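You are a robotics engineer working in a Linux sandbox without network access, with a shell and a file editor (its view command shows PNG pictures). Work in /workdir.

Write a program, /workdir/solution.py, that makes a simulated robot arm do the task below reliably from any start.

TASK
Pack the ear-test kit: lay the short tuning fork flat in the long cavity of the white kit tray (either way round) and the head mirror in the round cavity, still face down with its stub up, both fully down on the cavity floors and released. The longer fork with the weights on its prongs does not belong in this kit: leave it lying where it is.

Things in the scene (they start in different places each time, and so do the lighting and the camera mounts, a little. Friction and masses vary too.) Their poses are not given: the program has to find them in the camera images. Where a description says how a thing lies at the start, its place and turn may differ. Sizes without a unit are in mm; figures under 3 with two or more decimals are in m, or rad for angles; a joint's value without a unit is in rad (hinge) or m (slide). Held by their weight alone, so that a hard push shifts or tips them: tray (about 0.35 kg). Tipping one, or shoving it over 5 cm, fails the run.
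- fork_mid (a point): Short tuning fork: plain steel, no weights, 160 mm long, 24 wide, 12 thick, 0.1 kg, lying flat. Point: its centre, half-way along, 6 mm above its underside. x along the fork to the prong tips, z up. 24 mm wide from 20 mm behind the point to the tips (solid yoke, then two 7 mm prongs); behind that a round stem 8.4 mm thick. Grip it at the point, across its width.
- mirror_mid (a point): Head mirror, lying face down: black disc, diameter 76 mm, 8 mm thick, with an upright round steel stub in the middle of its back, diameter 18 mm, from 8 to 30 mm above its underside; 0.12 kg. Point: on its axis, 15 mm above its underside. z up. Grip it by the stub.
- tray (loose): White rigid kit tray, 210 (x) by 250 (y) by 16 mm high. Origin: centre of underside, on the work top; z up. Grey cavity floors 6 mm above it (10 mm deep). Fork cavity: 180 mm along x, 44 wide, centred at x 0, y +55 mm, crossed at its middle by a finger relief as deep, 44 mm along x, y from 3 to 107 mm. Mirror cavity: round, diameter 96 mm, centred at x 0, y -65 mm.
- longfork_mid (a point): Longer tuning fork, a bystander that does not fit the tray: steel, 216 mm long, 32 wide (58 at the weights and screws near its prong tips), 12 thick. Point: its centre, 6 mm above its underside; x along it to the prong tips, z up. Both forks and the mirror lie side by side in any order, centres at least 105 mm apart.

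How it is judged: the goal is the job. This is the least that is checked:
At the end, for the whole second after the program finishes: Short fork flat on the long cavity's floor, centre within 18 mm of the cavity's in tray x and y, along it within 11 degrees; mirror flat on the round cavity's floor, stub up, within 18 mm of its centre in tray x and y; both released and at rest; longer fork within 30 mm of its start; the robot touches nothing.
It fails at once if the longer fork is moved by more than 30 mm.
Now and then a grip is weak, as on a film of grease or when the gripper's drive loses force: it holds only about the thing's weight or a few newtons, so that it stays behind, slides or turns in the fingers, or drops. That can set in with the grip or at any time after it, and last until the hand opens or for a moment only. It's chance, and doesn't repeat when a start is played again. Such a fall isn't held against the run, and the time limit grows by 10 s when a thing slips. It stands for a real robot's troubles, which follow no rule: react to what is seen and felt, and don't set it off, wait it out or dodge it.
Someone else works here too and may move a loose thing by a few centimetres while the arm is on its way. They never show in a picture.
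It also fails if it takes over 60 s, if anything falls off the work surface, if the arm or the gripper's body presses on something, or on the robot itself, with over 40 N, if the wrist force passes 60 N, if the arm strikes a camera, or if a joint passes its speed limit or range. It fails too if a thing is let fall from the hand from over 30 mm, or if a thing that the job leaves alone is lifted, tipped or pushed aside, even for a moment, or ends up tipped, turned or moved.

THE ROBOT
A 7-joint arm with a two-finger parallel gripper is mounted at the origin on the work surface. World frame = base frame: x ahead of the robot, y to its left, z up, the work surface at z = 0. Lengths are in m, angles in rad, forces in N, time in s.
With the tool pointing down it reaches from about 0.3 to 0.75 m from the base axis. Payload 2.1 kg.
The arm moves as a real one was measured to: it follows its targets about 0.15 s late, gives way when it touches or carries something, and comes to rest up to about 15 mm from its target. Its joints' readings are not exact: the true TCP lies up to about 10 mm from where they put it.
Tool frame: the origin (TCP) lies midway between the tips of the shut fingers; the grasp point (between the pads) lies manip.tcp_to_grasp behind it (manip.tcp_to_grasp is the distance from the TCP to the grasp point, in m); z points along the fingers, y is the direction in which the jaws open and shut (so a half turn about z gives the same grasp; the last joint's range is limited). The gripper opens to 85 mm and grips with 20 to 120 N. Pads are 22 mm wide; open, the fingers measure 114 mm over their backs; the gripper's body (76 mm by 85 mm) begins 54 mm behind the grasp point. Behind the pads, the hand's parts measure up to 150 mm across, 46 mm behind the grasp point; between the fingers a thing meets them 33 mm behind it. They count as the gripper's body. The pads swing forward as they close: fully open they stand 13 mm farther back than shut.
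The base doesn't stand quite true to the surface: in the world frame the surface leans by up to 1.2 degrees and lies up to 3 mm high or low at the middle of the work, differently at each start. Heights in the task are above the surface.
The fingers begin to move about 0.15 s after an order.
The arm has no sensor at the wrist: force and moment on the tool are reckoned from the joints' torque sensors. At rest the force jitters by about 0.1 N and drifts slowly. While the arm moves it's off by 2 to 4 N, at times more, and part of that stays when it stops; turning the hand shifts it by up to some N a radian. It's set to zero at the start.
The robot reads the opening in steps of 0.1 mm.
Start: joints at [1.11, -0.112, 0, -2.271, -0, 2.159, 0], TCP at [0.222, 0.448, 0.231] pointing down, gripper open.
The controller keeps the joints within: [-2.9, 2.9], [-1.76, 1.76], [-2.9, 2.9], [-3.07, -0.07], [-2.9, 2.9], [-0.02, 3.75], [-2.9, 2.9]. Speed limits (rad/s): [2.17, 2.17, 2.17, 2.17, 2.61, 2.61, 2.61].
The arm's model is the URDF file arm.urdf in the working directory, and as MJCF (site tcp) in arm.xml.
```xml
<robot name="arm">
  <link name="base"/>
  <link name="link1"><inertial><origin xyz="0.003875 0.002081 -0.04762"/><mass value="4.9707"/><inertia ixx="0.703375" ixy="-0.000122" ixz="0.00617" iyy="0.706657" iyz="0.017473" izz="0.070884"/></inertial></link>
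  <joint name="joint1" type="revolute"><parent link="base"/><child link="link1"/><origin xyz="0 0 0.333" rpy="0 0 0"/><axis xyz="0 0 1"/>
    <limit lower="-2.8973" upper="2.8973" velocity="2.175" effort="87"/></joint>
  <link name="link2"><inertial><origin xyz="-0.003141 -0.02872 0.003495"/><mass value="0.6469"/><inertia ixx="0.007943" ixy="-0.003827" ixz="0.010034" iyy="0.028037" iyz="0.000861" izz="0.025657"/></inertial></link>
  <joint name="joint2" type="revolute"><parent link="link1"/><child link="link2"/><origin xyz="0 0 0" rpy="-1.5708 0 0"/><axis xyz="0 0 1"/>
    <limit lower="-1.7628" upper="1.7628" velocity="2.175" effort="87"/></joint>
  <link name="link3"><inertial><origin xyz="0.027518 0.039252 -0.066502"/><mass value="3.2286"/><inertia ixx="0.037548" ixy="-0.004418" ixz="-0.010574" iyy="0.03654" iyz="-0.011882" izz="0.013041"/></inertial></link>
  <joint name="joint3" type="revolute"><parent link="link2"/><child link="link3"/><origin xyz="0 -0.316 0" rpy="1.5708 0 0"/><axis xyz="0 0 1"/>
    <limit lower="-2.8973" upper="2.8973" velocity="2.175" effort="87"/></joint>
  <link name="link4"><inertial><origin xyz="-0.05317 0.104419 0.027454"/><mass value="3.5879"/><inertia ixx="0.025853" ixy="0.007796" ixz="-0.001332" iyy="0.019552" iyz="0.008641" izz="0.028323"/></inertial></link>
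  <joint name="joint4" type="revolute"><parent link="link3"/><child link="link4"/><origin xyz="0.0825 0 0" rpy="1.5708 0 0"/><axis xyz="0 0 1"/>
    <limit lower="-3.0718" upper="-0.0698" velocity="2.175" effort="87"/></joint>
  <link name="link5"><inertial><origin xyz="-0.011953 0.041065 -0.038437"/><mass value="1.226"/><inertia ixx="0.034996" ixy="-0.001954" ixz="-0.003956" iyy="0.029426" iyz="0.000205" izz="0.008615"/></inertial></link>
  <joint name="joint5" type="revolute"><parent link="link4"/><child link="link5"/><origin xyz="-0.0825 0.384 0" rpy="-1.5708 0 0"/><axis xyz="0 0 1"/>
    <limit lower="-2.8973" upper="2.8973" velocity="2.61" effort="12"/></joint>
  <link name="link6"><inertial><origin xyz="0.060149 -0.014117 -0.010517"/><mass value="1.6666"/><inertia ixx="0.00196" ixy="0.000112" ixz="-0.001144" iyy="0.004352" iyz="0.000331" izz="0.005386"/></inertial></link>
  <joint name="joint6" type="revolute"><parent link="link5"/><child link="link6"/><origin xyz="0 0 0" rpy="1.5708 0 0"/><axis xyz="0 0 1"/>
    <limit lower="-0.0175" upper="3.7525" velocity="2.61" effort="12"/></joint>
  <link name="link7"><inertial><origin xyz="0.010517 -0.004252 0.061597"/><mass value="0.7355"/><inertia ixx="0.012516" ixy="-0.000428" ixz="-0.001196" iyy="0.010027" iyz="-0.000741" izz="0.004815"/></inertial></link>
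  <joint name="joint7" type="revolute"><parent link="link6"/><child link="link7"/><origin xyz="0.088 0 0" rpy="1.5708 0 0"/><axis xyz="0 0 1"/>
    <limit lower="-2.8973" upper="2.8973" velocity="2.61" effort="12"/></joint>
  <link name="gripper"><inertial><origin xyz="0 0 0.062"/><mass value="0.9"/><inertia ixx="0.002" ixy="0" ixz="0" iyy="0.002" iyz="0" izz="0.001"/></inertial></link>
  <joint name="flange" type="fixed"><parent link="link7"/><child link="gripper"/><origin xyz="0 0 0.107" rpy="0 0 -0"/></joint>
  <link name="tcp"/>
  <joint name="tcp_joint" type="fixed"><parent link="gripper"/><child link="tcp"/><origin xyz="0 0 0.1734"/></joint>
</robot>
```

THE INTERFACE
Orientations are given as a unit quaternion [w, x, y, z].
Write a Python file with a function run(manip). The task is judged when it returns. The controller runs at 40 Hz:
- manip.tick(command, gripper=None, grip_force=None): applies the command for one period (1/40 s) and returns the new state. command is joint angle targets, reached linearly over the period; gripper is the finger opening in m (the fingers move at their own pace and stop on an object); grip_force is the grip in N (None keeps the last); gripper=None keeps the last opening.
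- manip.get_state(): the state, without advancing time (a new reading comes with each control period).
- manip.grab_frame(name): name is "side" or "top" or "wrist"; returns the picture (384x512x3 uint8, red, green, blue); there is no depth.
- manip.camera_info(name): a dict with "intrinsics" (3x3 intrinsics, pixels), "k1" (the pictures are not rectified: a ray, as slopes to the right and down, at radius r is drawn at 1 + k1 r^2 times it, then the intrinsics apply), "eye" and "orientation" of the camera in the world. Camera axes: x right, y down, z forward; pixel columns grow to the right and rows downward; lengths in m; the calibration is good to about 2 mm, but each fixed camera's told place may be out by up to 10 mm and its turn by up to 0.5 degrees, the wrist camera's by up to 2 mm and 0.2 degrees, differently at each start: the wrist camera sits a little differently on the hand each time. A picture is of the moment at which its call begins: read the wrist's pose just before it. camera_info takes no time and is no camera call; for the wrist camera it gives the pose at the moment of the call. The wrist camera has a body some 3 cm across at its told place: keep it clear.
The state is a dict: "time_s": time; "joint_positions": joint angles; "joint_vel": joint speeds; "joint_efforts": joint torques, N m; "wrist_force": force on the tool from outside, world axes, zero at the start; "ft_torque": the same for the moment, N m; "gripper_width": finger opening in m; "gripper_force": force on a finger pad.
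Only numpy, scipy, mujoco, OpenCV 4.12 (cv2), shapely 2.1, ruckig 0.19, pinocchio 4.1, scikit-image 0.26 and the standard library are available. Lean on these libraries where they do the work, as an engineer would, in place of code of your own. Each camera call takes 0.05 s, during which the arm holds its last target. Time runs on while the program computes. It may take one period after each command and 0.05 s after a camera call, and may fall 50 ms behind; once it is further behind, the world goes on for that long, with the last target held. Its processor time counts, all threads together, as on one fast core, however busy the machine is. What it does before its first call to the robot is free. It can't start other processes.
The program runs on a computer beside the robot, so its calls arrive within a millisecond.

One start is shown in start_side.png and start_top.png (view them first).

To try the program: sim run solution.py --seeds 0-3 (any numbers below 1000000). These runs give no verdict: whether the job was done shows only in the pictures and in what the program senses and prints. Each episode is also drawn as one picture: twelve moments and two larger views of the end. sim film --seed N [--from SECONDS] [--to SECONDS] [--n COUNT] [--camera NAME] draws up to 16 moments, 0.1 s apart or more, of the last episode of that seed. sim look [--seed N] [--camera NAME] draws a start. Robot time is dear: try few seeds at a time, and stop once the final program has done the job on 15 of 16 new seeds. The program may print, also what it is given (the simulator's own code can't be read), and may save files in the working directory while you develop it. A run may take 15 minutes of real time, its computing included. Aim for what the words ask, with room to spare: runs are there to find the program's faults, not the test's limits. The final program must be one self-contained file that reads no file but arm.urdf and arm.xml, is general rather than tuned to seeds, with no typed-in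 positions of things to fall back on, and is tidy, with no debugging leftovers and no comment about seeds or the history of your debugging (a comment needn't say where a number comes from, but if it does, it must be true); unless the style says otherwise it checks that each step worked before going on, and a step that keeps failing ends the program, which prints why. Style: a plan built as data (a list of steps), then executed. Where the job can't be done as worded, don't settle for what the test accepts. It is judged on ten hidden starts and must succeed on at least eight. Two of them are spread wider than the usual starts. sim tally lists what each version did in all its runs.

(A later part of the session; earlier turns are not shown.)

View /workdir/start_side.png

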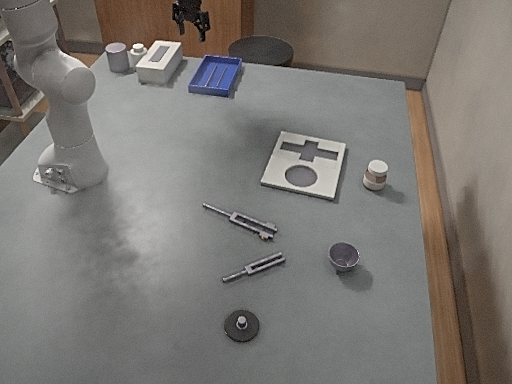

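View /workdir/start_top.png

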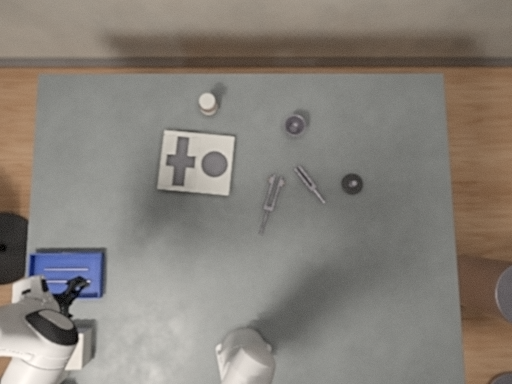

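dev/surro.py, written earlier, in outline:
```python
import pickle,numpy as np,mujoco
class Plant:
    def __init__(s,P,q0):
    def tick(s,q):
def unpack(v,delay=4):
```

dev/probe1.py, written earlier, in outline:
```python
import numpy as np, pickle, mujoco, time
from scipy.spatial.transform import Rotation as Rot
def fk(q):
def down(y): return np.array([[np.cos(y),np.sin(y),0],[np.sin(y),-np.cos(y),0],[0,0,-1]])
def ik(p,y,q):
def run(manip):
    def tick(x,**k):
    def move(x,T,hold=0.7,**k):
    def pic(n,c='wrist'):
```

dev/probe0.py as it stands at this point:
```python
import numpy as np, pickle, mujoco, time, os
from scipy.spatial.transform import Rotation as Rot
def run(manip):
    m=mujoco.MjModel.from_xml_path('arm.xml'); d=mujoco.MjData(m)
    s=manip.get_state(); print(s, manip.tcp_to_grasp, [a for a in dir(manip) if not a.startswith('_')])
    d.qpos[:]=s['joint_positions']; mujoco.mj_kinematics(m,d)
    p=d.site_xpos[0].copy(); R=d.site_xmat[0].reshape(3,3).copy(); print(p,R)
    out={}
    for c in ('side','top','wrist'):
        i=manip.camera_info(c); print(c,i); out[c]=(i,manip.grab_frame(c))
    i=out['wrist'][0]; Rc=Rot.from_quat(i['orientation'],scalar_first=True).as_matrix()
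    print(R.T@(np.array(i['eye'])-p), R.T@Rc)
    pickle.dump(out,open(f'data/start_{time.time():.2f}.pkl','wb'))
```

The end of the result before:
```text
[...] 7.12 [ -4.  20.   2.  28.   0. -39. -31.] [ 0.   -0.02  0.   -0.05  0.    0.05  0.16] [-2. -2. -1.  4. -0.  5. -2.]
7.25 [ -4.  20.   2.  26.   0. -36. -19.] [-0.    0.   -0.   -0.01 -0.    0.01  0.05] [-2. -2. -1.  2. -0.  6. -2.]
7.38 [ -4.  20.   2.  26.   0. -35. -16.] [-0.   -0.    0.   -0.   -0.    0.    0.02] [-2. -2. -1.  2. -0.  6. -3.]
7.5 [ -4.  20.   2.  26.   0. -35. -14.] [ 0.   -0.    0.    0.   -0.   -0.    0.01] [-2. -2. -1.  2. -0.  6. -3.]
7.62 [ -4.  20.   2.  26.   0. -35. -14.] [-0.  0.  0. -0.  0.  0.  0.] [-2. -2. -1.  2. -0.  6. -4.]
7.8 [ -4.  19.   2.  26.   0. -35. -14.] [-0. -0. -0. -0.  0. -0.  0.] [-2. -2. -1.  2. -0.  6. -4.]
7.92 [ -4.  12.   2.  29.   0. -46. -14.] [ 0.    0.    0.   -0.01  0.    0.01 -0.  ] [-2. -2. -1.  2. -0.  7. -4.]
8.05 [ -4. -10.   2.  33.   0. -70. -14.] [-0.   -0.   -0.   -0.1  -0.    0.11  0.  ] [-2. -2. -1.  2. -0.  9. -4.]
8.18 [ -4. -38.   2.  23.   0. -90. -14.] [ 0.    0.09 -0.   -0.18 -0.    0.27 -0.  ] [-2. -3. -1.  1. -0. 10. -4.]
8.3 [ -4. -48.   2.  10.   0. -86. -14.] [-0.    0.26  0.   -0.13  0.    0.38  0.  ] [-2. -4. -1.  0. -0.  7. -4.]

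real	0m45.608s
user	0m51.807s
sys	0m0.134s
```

```bash
cd /workdir; cat > dev/surro3.py <<'E'
import pickle,numpy as np,mujoco
class Plant:
    def __init__(s,v,q0):
        e=np.exp(v); s.m=mujoco.MjModel.from_xml_path('/workdir/arm.xml'); s.m.opt.gravity[:]=0; s.m.opt.timestep=0.0025
        s.kq=np.array([40,30,50,25,35,25,10.])*e[:7]; s.dq=np.array([4,6,5,5,3,2,1.])*e[7:14]
        s.m.dof_frictionloss[:]=np.array([1,1.3,1,.6,.8,.6,.3])*e[14:21]; s.m.dof_solimp[:,:2]=0.9999; s.m.dof_solref[:,0]=0.005
        s.m.dof_damping[:]=s.dq; s.tau=0.04*e[21]; s.kx=np.r_[[400*e[22]]*3,[15*e[23]]*3]; s.dx=np.r_[[37*e[24]]*3,[2*e[25]]*3]
        s.d=mujoco.MjData(s.m); s.d.qpos[:]=q0; s.last=q0.copy(); s.f=q0.copy(); s.J=np.zeros((6,7))
    def tick(s,q):
        m,d=s.m,s.d; a=1-np.exp(-0.0025/s.tau)
        mujoco.mj_forward(m,d); mujoco.mj_jacSite(m,d,s.J[:3],s.J[3:],0); J=s.J
        K=J.T@(s.kx[:,None]*J)+np.diag(s.kq); D=J.T@(s.dx[:,None]*J)
        for k in range(10):
            s.f+=a*(s.last+(q-s.last)*(k+1)/10-s.f)
            d.qfrc_applied[:]=K@(s.f-d.qpos)-D@d.qvel; mujoco.mj_step(m,d)
        s.last=q.copy(); return d.qpos.copy()
if __name__=='__main__':
    from scipy.optimize import least_squares
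    np.set_printoptions(suppress=True,linewidth=200,precision=3)
    log,_=pickle.load(open('data/probe1.pkl','rb')); log=[l for l in log if l[2]['time_s']<17.7]
    T=np.array([l[2]['time_s'] for l in log]); Q=np.array([l[2]['joint_positions'] for l in log]); n=np.round(np.diff(np.r_[T[0]-.025,T])*40).astype(int); print(np.bincount(n))
    def res(v):
        p=Plant(v,Q[0]); o=[]
        for l,k in zip(log,n):
            for _ in range(k-1): p.tick(p.last)
            o.append(p.tick(l[1]))
        return np.r_[(np.array(o)-Q).ravel(),v*0.01]
    N=26
    r=least_squares(res,np.zeros(N),max_nfev=25,jac=lambda v:(lambda r0:np.array([(res(v+0.03*e)-r0)/0.03 for e in np.eye(N)]).T)(res(v)))
    p=Plant(r.x,Q[0]); print(r.fun[:-N].reshape(-1,7).std(0)*1e3,p.kq,p.dq,p.m.dof_frictionloss,p.tau,p.kx,p.dx,sep='\n'); np.save('data/fitc.npy',r.x)
E
time python dev/surro3.py
```

```text
[  0 689   0   6]
[1.007 2.193 1.294 3.894 0.155 3.131 1.047]
[49.305 64.586 43.013  4.756 35.981 52.339  4.564]
[6.198 8.237 2.63  2.961 2.954 5.24  0.466]
[0.936 1.427 0.92  0.369 1.182 1.461 0.136]
0.07441996719761636
[424.613 424.613 424.613   4.026   4.026   4.026]
[14.261 14.261 14.261  0.568  0.568  0.568]

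real	0m42.136s
user	0m46.632s
sys	0m0.157s
```

```bash
cd /workdir; cat > dev/tune.py <<'E'
import sys,numpy as np,itertools
sys.path.insert(0,'dev')
import surro,surro2,surro3
from probe1 import fk,ik,down,Rot
np.set_printoptions(suppress=True,linewidth=200,precision=1)
q0=np.array([0,0.2,0,-2.2,0,2.4,0.]); x0=np.array([.55,.1,.15,0]); q0=ik(x0[:3],0,q0)
def plants(): return [surro.Plant(surro.unpack(np.load('data/fit8.npy'),16),q0),surro2.Plant(np.load('data/fitb.npy'),q0),surro3.Plant(np.load('data/fitc.npy'),q0)]
seq=[([.52,-.27,.10,-1.2],1.5),([.53,-.262,.10,-1.15],.4),([.53,-.262,.02,-1.15],.9),([.53,-.262,.0,-1.15],1.),([.53,-.262,.07,-1.15],.7),([.6,.19,.07,0.1],1.8),([.6,.19,.02,0.1],.8)]
refs=[];ends=[];x=x0;q=q0
for g,T in seq:
    g=np.array(g);n=int(T*40);a=len(refs)
    for i in range(1,n+21):
        u=min(1,i/n);xx=x+(g-x)*u**3*(10-15*u+6*u*u);q=ik(xx[:3],xx[3],q);refs.append((xx,q))
    x=g;ends.append((a,a+n))
B=np.array([18,20,15,25,15,25,17])*1e-3
def sim(p,kp,ki,kb,lag,lead,kd=0):
    I=np.zeros(7);q=q0;E=[];ep=0;b=np.zeros(7)
    for k,(x,qr) in enumerate(refs):
        e=refs[max(0,k-1-lag)][1]-q; v=(qr-refs[max(0,k-1)][1])*40
        I=np.clip(I+ki*np.clip(e,-.01,.01)/40,-.04,.04)
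        b=np.clip(b+v/40*8,-B,B)
        q=p.tick(qr+lead*v+kp*e+I+kb*b+kd*(e-ep)*40); ep=e
        pp,R=fk(q);E.append(np.r_[(pp-x[:3])*1e3,np.degrees(np.linalg.norm(Rot.from_matrix(R@down(x[3]).T).as_rotvec()))])
    E=np.array(E)
    return [np.mean([np.linalg.norm(E[b+j,:3]) for a,b in ends]) for j in (8,19)]+[max(np.linalg.norm(E[a:b+19,:2],axis=1).max() for a,b in [ends[i] for i in (2,3,4,6)]),np.abs(E[ends[5][0]:ends[5][1],2]).max(),np.mean([E[b+8,3] for a,b in ends])]
for c in [(0,0,0,6,0),(0,0,1,6,0),(1,4,0,6,0),(1,4,.7,6,0),(1,4,.7,3,.08),(2,4,.7,3,.08),(2,8,.7,3,.08),(2,8,0,3,.08),(1,2,1,3,.08),(2,8,.7,3,.08,.1),(3,10,.7,3,.08,.2),(2,5,.7,2,.12,.15),(1.5,5,.8,3,.1,.1),(3,10,0,3,.1,.2)]:
    print(c,*[np.array(sim(p,*c)) for p in plants()])
E
python dev/tune.py
```

```text
(0, 0, 0, 6, 0) [5.  3.4 7.1 8.6 1.4] [ 4.2  4.  12.6  9.9  1.3] [ 3.9  3.4 10.1  7.8  1.2]
(0, 0, 1, 6, 0) [14.4 14.  19.4  4.8  1.1] [13.6 13.7 25.4  3.4  1.1] [14.  13.8 22.5  3.2  1.2]
(1, 4, 0, 6, 0) [4.  2.3 5.7 7.5 0.5] [ 78.5  74.5 298.1  88.9  13.8] [3.9 1.9 8.6 6.5 0.4]
(1, 4, 0.7, 6, 0) [5.  2.7 7.9 4.7 0.4] [46.5 47.7 75.9 57.4  4. ] [ 5.3  2.8 10.   5.9  0.5]
(1, 4, 0.7, 3, 0.08) [5.1 2.8 7.9 4.9 0.5] [ 96.6  99.4 316.4  99.2   9.9] [ 5.6  3.4 12.7  5.7  0.5]
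(2, 4, 0.7, 3, 0.08) [2.1 2.4 8.1 5.2 0.3] [ 705.1  628.7 1571.3 1075.7   88.4] [30.5 29.1 55.5 21.2  2.8]
(2, 8, 0.7, 3, 0.08) [ 6.1  7.4 12.4  5.3  0.6] [ 696.9  812.5 1560.8 1127.6   99.9] [112.  155.  744.5 116.2  15. ]
(2, 8, 0, 3, 0.08) [3.5 2.9 6.9 4.4 0.4] [ 827.   855.6 1569.7 1159.7  112.6] [ 404.1  376.8 1607.   743.5   22.4]
(1, 2, 1, 3, 0.08) [ 6.1  4.2 12.6  5.2  0.6] [ 85.   82.8 225.3  71.9   8.6] [ 6.8  4.8 16.7  5.6  0.8]
(2, 8, 0.7, 3, 0.08, 0.1) [2.1 1.2 5.9 4.2 0.3] [ 432.   557.1 1570.9 1127.    52.2] [ 6.4  3.6 11.4  4.5  0.6]
(3, 10, 0.7, 3, 0.08, 0.2) [ 891.7  870.3 1588.1 1094.7  133.4] [ 607.   763.9 1596.7 1265.4   84.5] [ 6.6  8.2 12.9  7.3  0.9]
(2, 5, 0.7, 2, 0.12, 0.15) [3.  1.9 6.7 3.5 0.4] [ 318.6  308.  1559.5  689.1   32.6] [3.4 2.  7.2 2.8 0.2]
(1.5, 5, 0.8, 3, 0.1, 0.1) [3.4 2.3 5.7 4.2 0.3] [17.7  9.9 28.5 20.   1.5] [3.4 2.6 8.7 2.9 0.2]
(3, 10, 0, 3, 0.1, 0.2) [ 787.   823.  1400.3 1108.3  149.4] [ 592.7  638.9 1570.1 1142.7   78.4] [ 7.8  9.1 13.   7.1  0.8]
WARNING: Nan, Inf or huge value in QACC at DOF 0. The simulation is unstable. Time = 3.1275.

WARNING: Nan, Inf or huge value in QACC at DOF 1. The simulation is unstable. Time = 6.4775.

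WARNING: Nan, Inf or huge value in QACC at DOF 0. The simulation is unstable. Time = 4.8550.

WARNING: Nan, Inf or huge value in QACC at DOF 0. The simulation is unstable. Time = 4.3350.
```

```bash
cd /workdir; rm -f MUJOCO_LOG.TXT; python - <<'E'
src=open('dev/tune.py').read().split('B=np.array')[0]
exec(src)
import probe1,mujoco
KQ=np.array([40,30,50,25,35,25,10.]);KX=np.r_[[400]*3,[4]*3];FR=np.array([.9,1.1,.85,.4,1.,.9,.17])
def sim(p,kp,ki,kb,lag,lead):
    I=np.zeros(7);q=q0;E=[];b=np.zeros(7);J=np.zeros((6,7))
    for k,(x,qr) in enumerate(refs):
        e=refs[max(0,k-1-lag)][1]-q; v=(qr-refs[max(0,k-1)][1])*40
        I=np.clip(I+ki*np.clip(e,-.015,.015)/40,-.05,.05)
        b=np.clip(b+v/40/0.002,-1,1)
        fk(qr);mujoco.mj_jacSite(probe1.m,probe1.d,J[:3],J[3:],0)
        ff=np.linalg.solve(J.T@(KX[:,None]*J)+np.diag(KQ),FR*b)
        q=p.tick(qr+lead*v+kp*e+I+kb*ff)
        pp,R=fk(q);E.append(np.r_[(pp-x[:3])*1e3,np.degrees(np.linalg.norm(Rot.from_matrix(R@down(x[3]).T).as_rotvec()))])
    E=np.array(E)
    return [np.mean([np.linalg.norm(E[b+j,:3]) for a,b in ends]) for j in (8,19)]+[max(np.linalg.norm(E[a:b+19,:2],axis=1).max() for a,b in [ends[i] for i in (2,3,4,6)]),np.abs(E[ends[5][0]:ends[5][1],2]).max(),np.mean([E[b+8,3] for a,b in ends])]
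for c in [(0,0,0,6,0),(0,0,1,6,0),(0,0,1,6,.1),(0,2,0,7,0),(0,2,1,7,0),(0.3,2,1,7,0),(0.3,2,1,3,.1),(0.5,2,1,3,.1),(0.5,3,0,3,.1),(0.5,3,.7,4,.07),(0.5,1,1,4,.07),(0.5,2,1,6,0)]:
    print(c,*[np.array(sim(p,*c)) for p in plants()])
E
```

```text
(0, 0, 0, 6, 0) [5.  3.4 7.1 8.6 1.4] [ 4.2  4.  12.6  9.9  1.3] [ 3.9  3.4 10.1  7.8  1.2]
(0, 0, 1, 6, 0) [4.8 3.5 3.4 6.4 0.4] [3.4 3.4 9.2 3.9 0.3] [3.8 3.6 6.9 3.5 0.2]
(0, 0, 1, 6, 0.1) [6.  5.4 5.5 7.5 0.1] [ 5.   4.1 10.5  7.2  0.4] [5.2 4.8 7.7 6.2 0.3]
(0, 2, 0, 7, 0) [ 6.6  4.6  9.  12.8  1.4] [ 5.7  3.9 14.4 14.   1. ] [ 5.5  4.2 11.7 13.   1. ]
(0, 2, 1, 7, 0) [6.7 5.4 7.3 8.2 0.7] [ 8.2  3.8 11.1 10.4  0.6] [6.9 5.2 7.7 9.1 0.4]
(0.3, 2, 1, 7, 0) [5.6 4.5 5.4 7.5 0.5] [6.8 2.6 9.8 8.8 0.5] [5.8 3.9 7.1 7.8 0.3]
(0.3, 2, 1, 3, 0.1) [6.7 5.  7.2 8.6 0.5] [ 7.9  3.5 16.  10.2  0.8] [ 7.9  4.6 10.8  8.4  0.6]
(0.5, 2, 1, 3, 0.1) [5.9 4.1 7.2 7.5 0.4] [ 5.6  2.7 15.6 12.2  0.6] [ 6.8  3.7 10.8  7.5  0.5]
(0.5, 3, 0, 3, 0.1) [5.2 3.1 6.7 9.1 0.5] [ 7.7  3.3 18.2 10.5  0.7] [ 7.6  3.1 11.7  7.8  0.4]
(0.5, 3, 0.7, 4, 0.07) [5.3 3.6 6.4 8.2 0.4] [ 5.7  2.3 15.3 10.2  0.5] [ 6.6  2.8 10.3  7.3  0.5]
(0.5, 1, 1, 4, 0.07) [5.2 4.2 6.4 6.6 0.3] [ 5.2  2.5 11.9  8.1  0.4] [5.6 3.6 8.3 5.4 0.3]
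(0.5, 2, 1, 6, 0) [5.4 3.7 5.8 6.6 0.6] [ 4.9  2.6 10.4  8.   0.4] [4.7 3.3 7.7 6.8 0.5]
```

```bash
cd /workdir; cat > dev/probe2.py <<'E'
import numpy as np, pickle, mujoco, time
from scipy.spatial.transform import Rotation as Rot
exec(open('dev/probe1.py').read().split('def run')[0])
KQ=np.array([40,30,50,25,35,25,10.]);KX=np.r_[[400]*3,[4]*3];FR=np.array([.9,1.1,.85,.4,1.,.9,.17])
def run(manip):
    np.set_printoptions(suppress=True,linewidth=200,precision=1)
    log=[]; S=dict(s=manip.get_state()); S['q']=S['s']['joint_positions'].copy(); S['q'][2]=0
    p,R=fk(S['q']); S['x']=np.r_[p,1.11]; I=np.zeros(7); b=np.zeros(7); m1=S['q'].copy(); m2=m1.copy(); J=np.zeros((6,7)); C=[0,0,0]
    def tick(x):
        kp,ki,kb=C
        qr=ik(x[:3],x[3],S['q']); v=qr-S['q']; S['q']=qr; S['x']=x
        e=m2-S['s']['joint_positions']; m1[:]+=(qr-m1)*0.3; dm=(m1-m2)*0.22; m2[:]+=dm
        w=1/(1+(np.abs(dm).max()*40/0.3)**2)
        I[:]=np.clip(I+w*ki*np.clip(e,-.02,.02)/40,-.05,.05); b[:]=np.clip(b+v/0.002,-1,1)
        mujoco.mj_jacSite(m,d,J[:3],J[3:],0); ff=np.linalg.solve(J.T@(KX[:,None]*J)+np.diag(KQ),FR*b)
        c=qr+kp*e+I+kb*ff; S['s']=manip.tick(c); log.append((x.copy(),c,S['s']))
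        p,R=fk(S['s']['joint_positions']); return np.r_[(p-x[:3])*1e3,np.degrees(Rot.from_matrix(R@down(x[3]).T).as_rotvec())]
    def move(x,T,hold=0.7):
        x=np.array(x,float); a=S['x'].copy(); n=int(T*40); E=[]
        for i in range(1,n+int(hold*40)+1):
            u=min(1,i/n); E.append(tick(a+(x-a)*u**3*(10-15*u+6*u*u)))
        E=np.array(E); print(x,'max',np.abs(E[:,:3]).max(0),'+.3',E[n+11,:3],'end',E[-1],S['s']['wrist_force'])
    move([.42,-.1,.12,0],2.2)
    for c in [(0,0,1),(0.7,3,0),(0.7,3,0.7),(1.2,4,0.5)]:
        C[:]=c; I[:]=0; print(c)
        move([.52,-.27,.10,-1.0],1.2); move([.53,-.262,.10,-.95],.4); move([.53,-.262,.035,-.95],1.0); move([.53,-.262,.09,-.95],.6,.4); move([.6,.19,.09,.1],1.6); move([.6,.19,.04,.1],.8)
    pickle.dump((log,[]),open('data/probe2.pkl','wb'))
E
sim run dev/probe2.py --seeds 0
```

```text
seed 0: stopped at 39.46 s: joint 1 passed its speed limit (39.46 s)
  peaks (forces smoothed over 0.04 s; joint_speed as a share of its limit): {'wrist_N': 48.07, 'joint_speed': 1.11}
  printed:
    [ 0.4 -0.1  0.1  0. ] max [25.8 67.4 15.1] +.3 [-5.   2.4 -0.3] end [-5.   2.3 -0.3  0.3  0.8  0.2] [ 2.3 -2.9 -1.8]
    (0, 0, 1)
    [ 0.5 -0.3  0.1 -1. ] max [27.4 38.1 10.4] +.3 [-0.2 -1.8 -3.5] end [-0.4 -1.8 -3.6  0.1  0.5 -0. ] [ 1.6 -8.3 -2. ]
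    [ 0.5 -0.3  0.1 -0.9] max [6.5 5.7 3.6] +.3 [ 0.9  3.7 -2.2] end [ 1.   3.6 -2.2  0.1  0.4 -0. ] [ 2.2 -8.3 -1.2]
    [ 0.5 -0.3  0.  -0.9] max [ 3.5  5.7 14.9] +.3 [-1.8  4.9 -4.8] end [-1.8  4.9 -4.8  0.   0.4 -0. ] [ 1.6 -6.7 -0.2]
    [ 0.5 -0.3  0.1 -0.9] max [ 5.5  4.9 28.1] +.3 [1.3 3.5 4.4] end [ 0.9  3.7  4.1  0.   0.3 -0. ] [ 3.  -7.9 -0.1]
    [0.6 0.2 0.1 0.1] max [13.1 65.3  5.2] +.3 [-1.   2.  -2.4] end [-1.2  2.  -2.4  0.   0.4 -0.1] [ 2.9 -1.7 -0.4]
    [0.6 0.2 0.  0.1] max [ 5.9  2.  14.7] +.3 [-4.   1.3 -5.6] end [-4.   1.3 -5.6  0.1  0.4 -0.1] [ 4.2 -3.1 -1.1]
    (0.7, 3, 0)
    [ 0.5 -0.3  0.1 -1. ] max [25.3 84.8 19.4] +.3 [ 0.4  6.  -2. ] end [ 0.4  1.6  0.5  0.1 -0.   0. ] [ 1.4 -7.8 -0.5]
    [ 0.5 -0.3  0.1 -0.9] max [7.5 4.8 1.4] +.3 [-0.3 -0.3 -1.3] end [ 0.4 -0.2 -0.3 -0.   0.  -0.1] [ 1.6 -9.2 -0.6]
    [ 0.5 -0.3  0.  -0.9] max [ 5.3  2.6 17.8] +.3 [-0.8  0.4  1.3] end [-0.1  0.   0.1  0.   0.1  0. ] [ 2.5 -7.9 -0.7]
    [ 0.5 -0.3  0.1 -0.9] max [ 9.7  4.8 31.2] +.3 [-6.   2.9 -7. ] end [-2.3  1.1 -4.4  0.1  0.3  0. ] [ 1.7 -7.8 -0.7]
    [0.6 0.2 0.1 0.1] max [14.5 69.   6.8] +.3 [-0.5 -5.2  0.3] end [ 0.3 -1.7  0.6 -0.1 -0.2  0.4] [ 3.2 -3.8 -0.4]
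    [0.6 0.2 0.  0.1] max [ 5.9  3.4 17.4] +.3 [1.4 0.  1.3] end [ 1.  -0.1 -0.2 -0.1  0.2  0.1] [ 3.6 -1.7 -0.4]
    (0.7, 3, 0.7)
    [ 0.5 -0.3  0.1 -1. ] max [24.2 84.7 15.9] +.3 [ 0.5  5.1 -1.5] end [-0.   1.1 -0.1  0.1 -0.1 -0.3] [ 2. -9. -1.]
    [ 0.5 -0.3  0.1 -0.9] max [6.  4.9 1.3] +.3 [-1.6 -3.1 -1.3] end [ 1.1  0.9 -0.5 -0.1  0.1  0.4] [ 0.  -7.2 -0.6]
    [ 0.5 -0.3  0.  -0.9] max [ 4.2  1.8 17. ] +.3 [-1.  -0.2  1.2] end [-0.1 -0.4  0.6 -0.1 -0.   0.2] [ 1.  -9.  -0.2]
    [ 0.5 -0.3  0.1 -0.9] max [ 7.   3.6 26.3] +.3 [-7.   3.2 -5.2] end [-3.5  1.4 -2.8  0.4  0.8  0.1] [ 1.  -6.1 -1.5]
    [0.6 0.2 0.1 0.1] max [11.1 68.3  6.6] +.3 [ 0.9 -4.2 -0.4] end [ 0.4 -2.2 -0.1 -0.  -0.1 -0.2] [ 2.4 -1.4 -1.2]
    [0.6 0.2 0.  0.1] max [ 3.   2.5 16.2] +.3 [1.5 0.3 1.7] end [ 0.8  0.1  0.2 -0.1 -0.1  0. ] [ 4.  -3.1  0.3]
    (1.2, 4, 0.5)
    [ 0.5 -0.3  0.1 -1. ] max [23.  88.3 15. ] +.3 [-6.2 -4.2 -4.6] end [-5.1 -3.6 -3.2  0.1  0.6 -0.7] [ 2.9 -7.3 -1.2]
    [ 0.5 -0.3  0.1 -0.9] max [15.6 30.2  3.2] +.3 [ 5.9 12.5  0.7] end [-1.2 -2.9  0.2  0.2 -0.2  0.6] [  0.6 -12.1  -1.3]
    [ 0.5 -0.3  0.  -0.9] max [ 83.7 138.   15.9] +.3 [-18.7 -38.9  -0.7] end [ -73.4 -122.8    0.2   -1.6    0.7   -4. ] [-22.6 -40.3  -1.6]
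    [ 0.5 -0.3  0.1 -0.9] max [105.2 189.4  20.6] +.3 [ -96.3 -152.2    6.7] end [ -66.8 -117.8    4.5    0.3   -0.8   -4.7] [-21.5 -46.   -0.2]
    [0.6 0.2 0.1 0.1] max [105.9 235.2  30. ] +.3 [  46.8 -173.4   30. ] end [  52.5 -117.6   23.1   -4.7   -3.8   -5.9] [ 25.7 -30.6   6.7]
seed 0 drawn, picture: /workdir/pics/film_3_0.png
1 run
```

```bash
cd /workdir; ls data; rm data/start_*; cat > dev/probe0.py <<'E'
import pickle,glob
def run(manip):
    out={c:(manip.camera_info(c),manip.grab_frame(c)) for c in ('side','top')}
    pickle.dump(out,open('data/start_%d.pkl'%int(out['side'][1].sum()),'wb'))
    print(int(out['side'][1].sum()))
E
sim run dev/probe0.py --seeds 0-15 | grep -v -e peaks -e printed | paste - - 
```

```text
fit0.npy
fit8.npy
fitb.npy
fitc.npy
probe1.pkl
start_1799218681.47.pkl
seed 0: ran (1.4 s)	    62071880
seed 1: ran (1.4 s)	    73262478
seed 2: ran (1.4 s)	    64610277
seed 3: ran (1.4 s)	    68549833
seed 4: ran (1.4 s)	    75321614
seed 5: ran (1.4 s)	    69200193
seed 6: ran (1.4 s)	    71939961
seed 7: ran (1.4 s)	    64609557
seed 8: ran (1.4 s)	    71323500
seed 9: ran (1.4 s)	    69045577
seed 10: ran (1.4 s)	    60764064
seed 11: ran (1.4 s)	    73998990
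seed 12: ran (1.4 s)	    62560388
seed 13: ran (1.4 s)	    56617490
seed 14: ran (1.4 s)	    63143389
seed 15: ran (1.4 s)	    65216117
16 run
```

```bash
cd /workdir; cat > dev/a_head.py <<'E'
"""Pack the ear-test kit: the short tuning fork and the head mirror go into their tray cavities.

The fixed cameras tell roughly where things lie. The wrist camera measures them from close by, by
fitting their known outlines to the picture's edges: on the table, in the hand and in the tray.
The last millimetres down are felt. The job itself is the list PLAN at the end of this file.
"""
from dataclasses import dataclass, field
from typing import Callable

import cv2
import mujoco
import numpy as np
import ruckig
import shapely
from scipy import fft
from scipy.spatial.transform import Rotation

cv2.setNumThreads(1)

MM = 1e-3
DEG = np.pi / 180


class StepFailed(Exception):
    """A step did not do what it should have; the message says why."""


# ---------------------------------------------------------------------------------------------
# Poses (4x4 matrices)
# ---------------------------------------------------------------------------------------------

def make_pose(position, rotvec=(0, 0, 0)):
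    pose = np.eye(4)
    pose[:3, :3] = Rotation.from_rotvec(rotvec).as_matrix()
    pose[:3, 3] = position
    return pose


def flat_pose(x, y, z, yaw=0.0):
    return make_pose((x, y, z), (0, 0, yaw))


def transform(pose, points):
    return np.asarray(points) @ pose[:3, :3].T + pose[:3, 3]


def yaw_of(pose):
    return np.arctan2(pose[1, 0], pose[0, 0])


def tilt_of(pose):
    return np.arccos(np.clip(pose[2, 2], -1, 1))


def wrap(angle, period=2 * np.pi):
    return (angle + period / 2) % period - period / 2


# ---------------------------------------------------------------------------------------------
# The things' shapes. Origin: centre of the underside; z up.
# ---------------------------------------------------------------------------------------------

@dataclass
class Shape:
    """An outline to look for, as rows of point (x, y, z), outward normal (x, y) and wall height.

    contrast is +1 for a thing brighter than its surroundings, -1 for a darker one, 0 for either.
    Where a wall height is given and that wall faces the camera, the edge is sought at its foot.
    """
    name: str
    edges: np.ndarray
    contrast: int
    face_z: float
    yaws: np.ndarray
    footprint: shapely.Geometry

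    @property
    def points(self):
        return self.edges[:, :3]

    @property
    def normals(self):
        return np.c_[self.edges[:, 3:5], np.zeros(len(self.edges))]


def outline(polygon, z, spacing, wall=0.0):
    """Edge rows along a polygon given in mm. Short sides get extra points, so that they count."""
    rows = []
    polygon = shapely.orient_polygons(polygon.simplify(0.01))
    for ring in (polygon.exterior, *polygon.interiors):
        corners = np.array(ring.coords)
        for start, end in zip(corners, corners[1:]):
            side = end - start
            length = np.hypot(*side)
            count = int(np.ceil(max(length / spacing, min(length / 1.7, 5) * (length > 6))))
            for share in (np.arange(count) + 1) / (count + 1):
                rows.append([*(start + share * side) * MM, z * MM,
                             side[1] / length, -side[0] / length, wall * MM])
    return np.array(rows)


def disc(radius, x=0.0, y=0.0):
    return shapely.Point(x, y).buffer(radius, quad_segs=16)


def in_metres(polygon):
    return shapely.transform(polygon, lambda corners: corners * MM)


def fork_shape(name, length, width, prong, weights=None):
    end, half, yoke = length / 2, width / 2, -20
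    body = shapely.box(yoke, -half, end, half)
    if weights:
        body |= weights
    body -= shapely.box(yoke + 12, prong - half, end, half - prong)
    stem = shapely.box(-end, -4.2, yoke, 4.2)
    body_edges, stem_edges = outline(body, 12, 4), outline(stem, 6, 4)
    edges = np.vstack([body_edges, stem_edges[stem_edges[:, 3] < 0.5]])
    return Shape(name, edges, 0, 12 * MM, np.arange(0, 360, 4) * DEG, in_metres(body | stem))


FORK_CAVITY = shapely.box(-90, 33, 90, 77)
FINGER_RELIEF = shapely.box(-22, 3, 22, 107)
MIRROR_CAVITY = disc(48, y=-65)
TRAY_RIM = shapely.box(-105, -125, 105, 125)
FLOOR_Z = 6 * MM

FORK = fork_shape("short fork", 160, 24, 7)
LONG_FORK = fork_shape("long fork", 216, 32, 6, weights=shapely.box(75, -25, 98, 25))
MIRROR = Shape("mirror", outline(disc(38), 8, 4, wall=8), -1, 8 * MM, np.zeros(1),
               in_metres(disc(38)))
TRAY = Shape("tray", outline(TRAY_RIM - FORK_CAVITY - FINGER_RELIEF - MIRROR_CAVITY, 16, 8), +1,
             16 * MM, np.arange(0, 360, 4) * DEG, in_metres(TRAY_RIM))


# ---------------------------------------------------------------------------------------------
# Vision
# ---------------------------------------------------------------------------------------------

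def gradient(image):
    """The image's slope per pixel as a complex number: along columns + i * along rows."""
    return (cv2.Sobel(image, cv2.CV_32F, 1, 0) + 1j * cv2.Sobel(image, cv2.CV_32F, 0, 1)) / 8


def edge_field(slope, contrast, knee):
    """Edge directions, their strength saturating above knee, with the angle doubled if the sign
    of the contrast is unknown. Applied to outward normals it gives what an outline should show."""
    unit = slope / np.sqrt(np.abs(slope) ** 2 + knee ** 2)
    return unit * unit if contrast == 0 else unit


class View:
    """One picture with its camera's calibration."""

    def __init__(self, info, picture):
        self.intrinsics, self.k1 = np.asarray(info["intrinsics"]), info["k1"]
        self.eye = np.asarray(info["eye"])
        self.axes = Rotation.from_quat(info["orientation"], scalar_first=True).as_matrix()
        grey = cv2.cvtColor(picture, cv2.COLOR_RGB2GRAY).astype(np.float32)
        self.brightness = np.log(grey + 20)
        self.clear = np.zeros(grey.shape, np.uint8)
        self.clear[3:-3, 3:-3] = 1

    def project(self, points):
        rays = (points - self.eye) @ self.axes
        slopes = np.clip(rays[..., :2] / np.maximum(rays[..., 2:], 0.01), -1.2, 1.2)
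        slopes = slopes * (1 + self.k1 * (slopes ** 2).sum(-1, keepdims=True))
        return slopes * np.diag(self.intrinsics)[:2] + self.intrinsics[:2, 2]

    def hide(self, points, margin=4):
        """Ignore the part of the picture covered by the convex hull of these world points."""
        hull = cv2.convexHull(self.project(points).round().astype(np.int32))
        cv2.fillConvexPoly(self.clear, hull, 0)
        cv2.polylines(self.clear, [hull], True, 0, 2 * margin)

    @staticmethod
    def sample(image, pixels):
        return cv2.remap(image, pixels.astype(np.float32), None, cv2.INTER_LINEAR)

    def blurred(self, sigma):
        return cv2.GaussianBlur(self.brightness, (0, 0), sigma)

    def plan_slope(self, xs, ys, z):
        """The brightness slope on a horizontal grid (rows: ys, columns: xs) at height z."""
        grid = np.stack([*np.meshgrid(xs, ys), np.full((len(ys), len(xs)), z)], -1)
        pixels = self.project(grid)
        cell = (xs[1] - xs[0]) * self.intrinsics[0, 0] / (self.eye[2] - z)
        plan = self.sample(self.blurred(max(0.4, 0.6 * cell)), pixels)
        return gradient(plan) * cv2.erode(self.sample(self.clear, pixels), None)

    def outline_pixels(self, shape, pose):
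        """Where the outline of shape at pose shows, and its unit outward normals there."""
        points, normals = transform(pose, shape.points), shape.normals @ pose[:3, :3].T
        facing = ((self.eye - points) * normals).sum(-1) > 0
        points = points - np.outer(facing * shape.edges[:, 5], pose[:3, 2])
        pixels = self.project(points)
        along = self.project(points + MM * np.cross(pose[:3, 2], normals)) - pixels
        across = np.c_[-along[:, 1], along[:, 0]]
        return pixels, across / (np.linalg.norm(across, axis=1, keepdims=True) + 1e-9)


def search(views, shape, box, cell, z=0.0, yaws=None, slack=0.0):
    """Correlate shape, lying flat at height z, with the views over box (x0, y0, x1, y1).

    The views may disagree by slack. Returns the best few (score, pose), best first.
    """
    xs, ys = (low + cell * np.arange(fft.next_fast_len(int((high - low) / cell)))
              for low, high in (box[0::2], box[1::2]))
    spectra = [fft.fft2(edge_field(view.plan_slope(xs, ys, z + shape.face_z), shape.contrast, 0.03)
                        .astype(np.complex64)) for view in views]
    spots = (shape.points[:, 0] + 1j * shape.points[:, 1]) / cell
    inward = -(shape.normals[:, 0] + 1j * shape.normals[:, 1]) * (shape.contrast or 1)
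    spread = np.ones((2 * round(slack / cell) + 1,) * 2, np.uint8)
    best, best_yaw = np.full((2, len(ys), len(xs)), -1, np.float32)
    for yaw in shape.yaws if yaws is None else yaws:
        turn = np.exp(1j * yaw)
        template = np.zeros(best.shape, np.complex64)
        cells = np.round(spots * turn)
        np.add.at(template, (cells.imag.astype(int), cells.real.astype(int)),
                  edge_field(inward * turn, shape.contrast, 0) / len(spots) / len(views))
        template = fft.fft2(template).conj()
        scores = [fft.ifft2(spectrum * template).real for spectrum in spectra]
        score = scores[0] + sum(cv2.dilate(other, spread) for other in scores[1:])
        best_yaw[score > best] = yaw
        best = np.maximum(best, score)
    found = []
    for _ in range(6):
        row, column = np.unravel_index(best.argmax(), best.shape)
        found.append((float(best[row, column]),
                      flat_pose(xs[column], ys[row], z, best_yaw[row, column])))
        cv2.circle(best, (int(column), int(row)), round(0.05 / cell), -1, -1)
    return found


def fit(view, shape, start, spread, reach=(7, 5, 3, 2, 2)):
    """Pull the outline of shape from pose start onto the nearest edges in view.

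    spread is how far the pose may be from start, as standard deviations along and about the
    shape's own axes. Returns the pose and the share of the visible outline that lies on an edge.
    """
    image, spread = view.blurred(0.8), np.asarray(spread)
    change = np.zeros(6)

    def posed(offset):
        return start @ make_pose(offset[:3], offset[3:])

    for radius in reach:
        pixels, normals = view.outline_pixels(shape, posed(change))
        steps = np.arange(-radius - 1, radius + 1.1, 0.5)
        probes = pixels[:, None] + steps[:, None] * normals[:, None]
        profile = view.sample(image, probes)
        fall = profile[:, :-2] - profile[:, 2:]
        fall = fall * shape.contrast if shape.contrast else np.abs(fall)
        before, here, after = fall[:, :-2], fall[:, 1:-1], fall[:, 2:]
        strength = np.where((here >= before) & (here > after) & (here > 0.015),
                            here / (np.abs(here) + 0.05), 0)
        places = steps[2:-2] + 0.25 * (after - before) / np.maximum(2 * here - before - after, 1e-6)
        strength = strength * np.exp(-0.5 * (steps[2:-2] / (0.7 * radius)) ** 2)
        pick = np.arange(len(pixels)), strength.argmax(1)
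        visible = view.sample(view.clear, probes).all(1)
        weight = strength[pick] * visible
        miss = np.where(weight > 0, places[pick], 0)
        jacobian = np.stack(
            [((view.outline_pixels(shape, posed(change + nudge))[0] - pixels) * normals).sum(1)
             for nudge in 1e-5 * np.eye(6)], 1).clip(-0.1, 0.1) / 1e-5
        step = np.zeros(6)
        for scale in (radius, radius / 2, radius / 3):
            robust = weight / (1 + ((miss - jacobian @ step) / scale) ** 2) ** 2
            weighted = jacobian.T * robust / 2 ** 2
            step = np.linalg.solve(weighted @ jacobian + np.diag(spread ** -2.0),
                                   weighted @ miss - change / spread ** 2)
        change += step
    on_edge = (weight > 0.25) & (np.abs(miss - jacobian @ step) < 1.3)
    return posed(change), on_edge.sum() / max(visible.sum(), 0.35 * len(pixels))
E
cat > dev/t_coarse.py <<'E'
import sys,glob,pickle,time; sys.path.insert(0,'dev')
from a_head import *
ims=[]
for f in sorted(glob.glob('data/start_*')):
    D=pickle.load(open(f,'rb')); V=[View(*D[c]) for c in ('top','side')]; box=(0.16,-0.65,0.91,0.5)
    im=D['top'][1][...,::-1].copy(); im=cv2.resize(im,None,fx=1.5,fy=1.5); s=f[11:16]; t=time.process_time()
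    for sh,cell,col in ((TRAY,.005,(0,255,0)),(MIRROR,.003,(255,0,0)),(LONG_FORK,.003,(0,255,255)),(FORK,.003,(0,0,255))):
        r=search(V,sh,box,cell,slack=0.018); s+=' | '+' '.join('%.2f'%a for a,_ in r[:3])+' (%.2f %.2f)'%tuple(r[0][1][:2,3])
        for p in V[0].outline_pixels(sh,r[0][1])[0][::2]: cv2.circle(im,tuple((p*1.5+.25).round().astype(int)),0,col,-1)
    print(s,round(time.process_time()-t,2)); ims.append(im[100:420,170:650])
cv2.imwrite('/tmp/c.png',np.vstack([np.hstack(ims[i:i+4]) for i in range(0,16,4)]))
E
python dev/t_coarse.py
```

View /tmp/c.png

```text
56617 | 0.96 0.50 0.46 (0.62 0.22) | 0.72 0.61 0.57 (0.59 -0.27) | 0.68 0.46 0.44 (0.49 -0.34) | 0.74 0.63 0.61 (0.51 0.00) 0.43
60764 | 0.95 0.46 0.40 (0.52 0.16) | 0.96 0.68 0.53 (0.62 -0.24) | 0.56 0.43 0.43 (0.51 -0.10) | 0.70 0.55 0.54 (0.47 -0.26) 0.42
62071 | 0.96 0.50 0.39 (0.57 0.15) | 0.94 0.61 0.58 (0.60 -0.10) | 0.67 0.47 0.42 (0.64 -0.39) | 0.74 0.61 0.58 (0.52 -0.27) 0.42
62560 | 0.96 0.50 0.39 (0.44 0.26) | 0.95 0.54 0.48 (0.55 -0.39) | 0.70 0.39 0.38 (0.57 -0.21) | 0.68 0.64 0.53 (0.45 0.00) 0.39
63143 | 0.97 0.50 0.42 (0.62 0.12) | 0.97 0.61 0.57 (0.61 -0.21) | 0.52 0.41 0.39 (0.41 -0.11) | 0.69 0.54 0.53 (0.63 -0.12) 0.4
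64609 | 0.97 0.51 0.41 (0.44 0.15) | 0.97 0.63 0.60 (0.65 -0.28) | 0.48 0.45 0.44 (0.51 -0.07) | 0.72 0.59 0.57 (0.50 -0.32) 0.39
64610 | 0.96 0.51 0.39 (0.54 0.21) | 0.94 0.70 0.56 (0.62 -0.28) | 0.70 0.48 0.41 (0.65 -0.18) | 0.63 0.61 0.61 (0.54 0.08) 0.4
65216 | 0.97 0.50 0.39 (0.52 0.11) | 0.90 0.53 0.47 (0.64 -0.17) | 0.67 0.43 0.38 (0.57 -0.30) | 0.72 0.68 0.54 (0.47 -0.15) 0.39
68549 | 0.95 0.50 0.39 (0.61 0.11) | 0.98 0.75 0.66 (0.52 -0.15) | 0.50 0.49 0.41 (0.61 -0.01) | 0.64 0.61 0.61 (0.49 -0.42) 0.42
69045 | 0.96 0.49 0.41 (0.61 0.26) | 0.75 0.53 0.51 (0.38 -0.28) | 0.78 0.47 0.40 (0.46 -0.34) | 0.64 0.63 0.63 (0.48 -0.09) 0.4
69200 | 0.95 0.50 0.39 (0.55 0.15) | 0.72 0.71 0.55 (0.55 -0.12) | 0.65 0.48 0.41 (0.49 -0.46) | 0.64 0.63 0.60 (0.53 -0.30) 0.46
71323 | 0.96 0.50 0.39 (0.49 0.21) | 0.98 0.47 0.46 (0.40 -0.37) | 0.59 0.39 0.39 (0.53 -0.05) | 0.65 0.56 0.52 (0.47 -0.18) 0.43
71939 | 0.97 0.53 0.39 (0.53 0.20) | 0.96 0.55 0.49 (0.36 -0.38) | 0.50 0.46 0.40 (0.60 -0.04) | 0.66 0.56 0.56 (0.51 -0.23) 0.42
73262 | 0.96 0.49 0.49 (0.56 0.31) | 0.89 0.51 0.51 (0.49 -0.41) | 0.56 0.43 0.34 (0.56 -0.18) | 0.58 0.56 0.55 (0.62 -0.07) 0.43
73998 | 0.96 0.51 0.39 (0.59 0.18) | 0.97 0.46 0.45 (0.52 -0.13) | 0.51 0.42 0.37 (0.56 -0.23) | 0.62 0.56 0.56 (0.54 -0.38) 0.46
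75321 | 0.97 0.48 0.40 (0.68 0.20) | 0.97 0.65 0.45 (0.62 -0.29) | 0.50 0.40 0.38 (0.61 -0.16) | 0.59 0.53 0.52 (0.48 -0.06) 0.47
```

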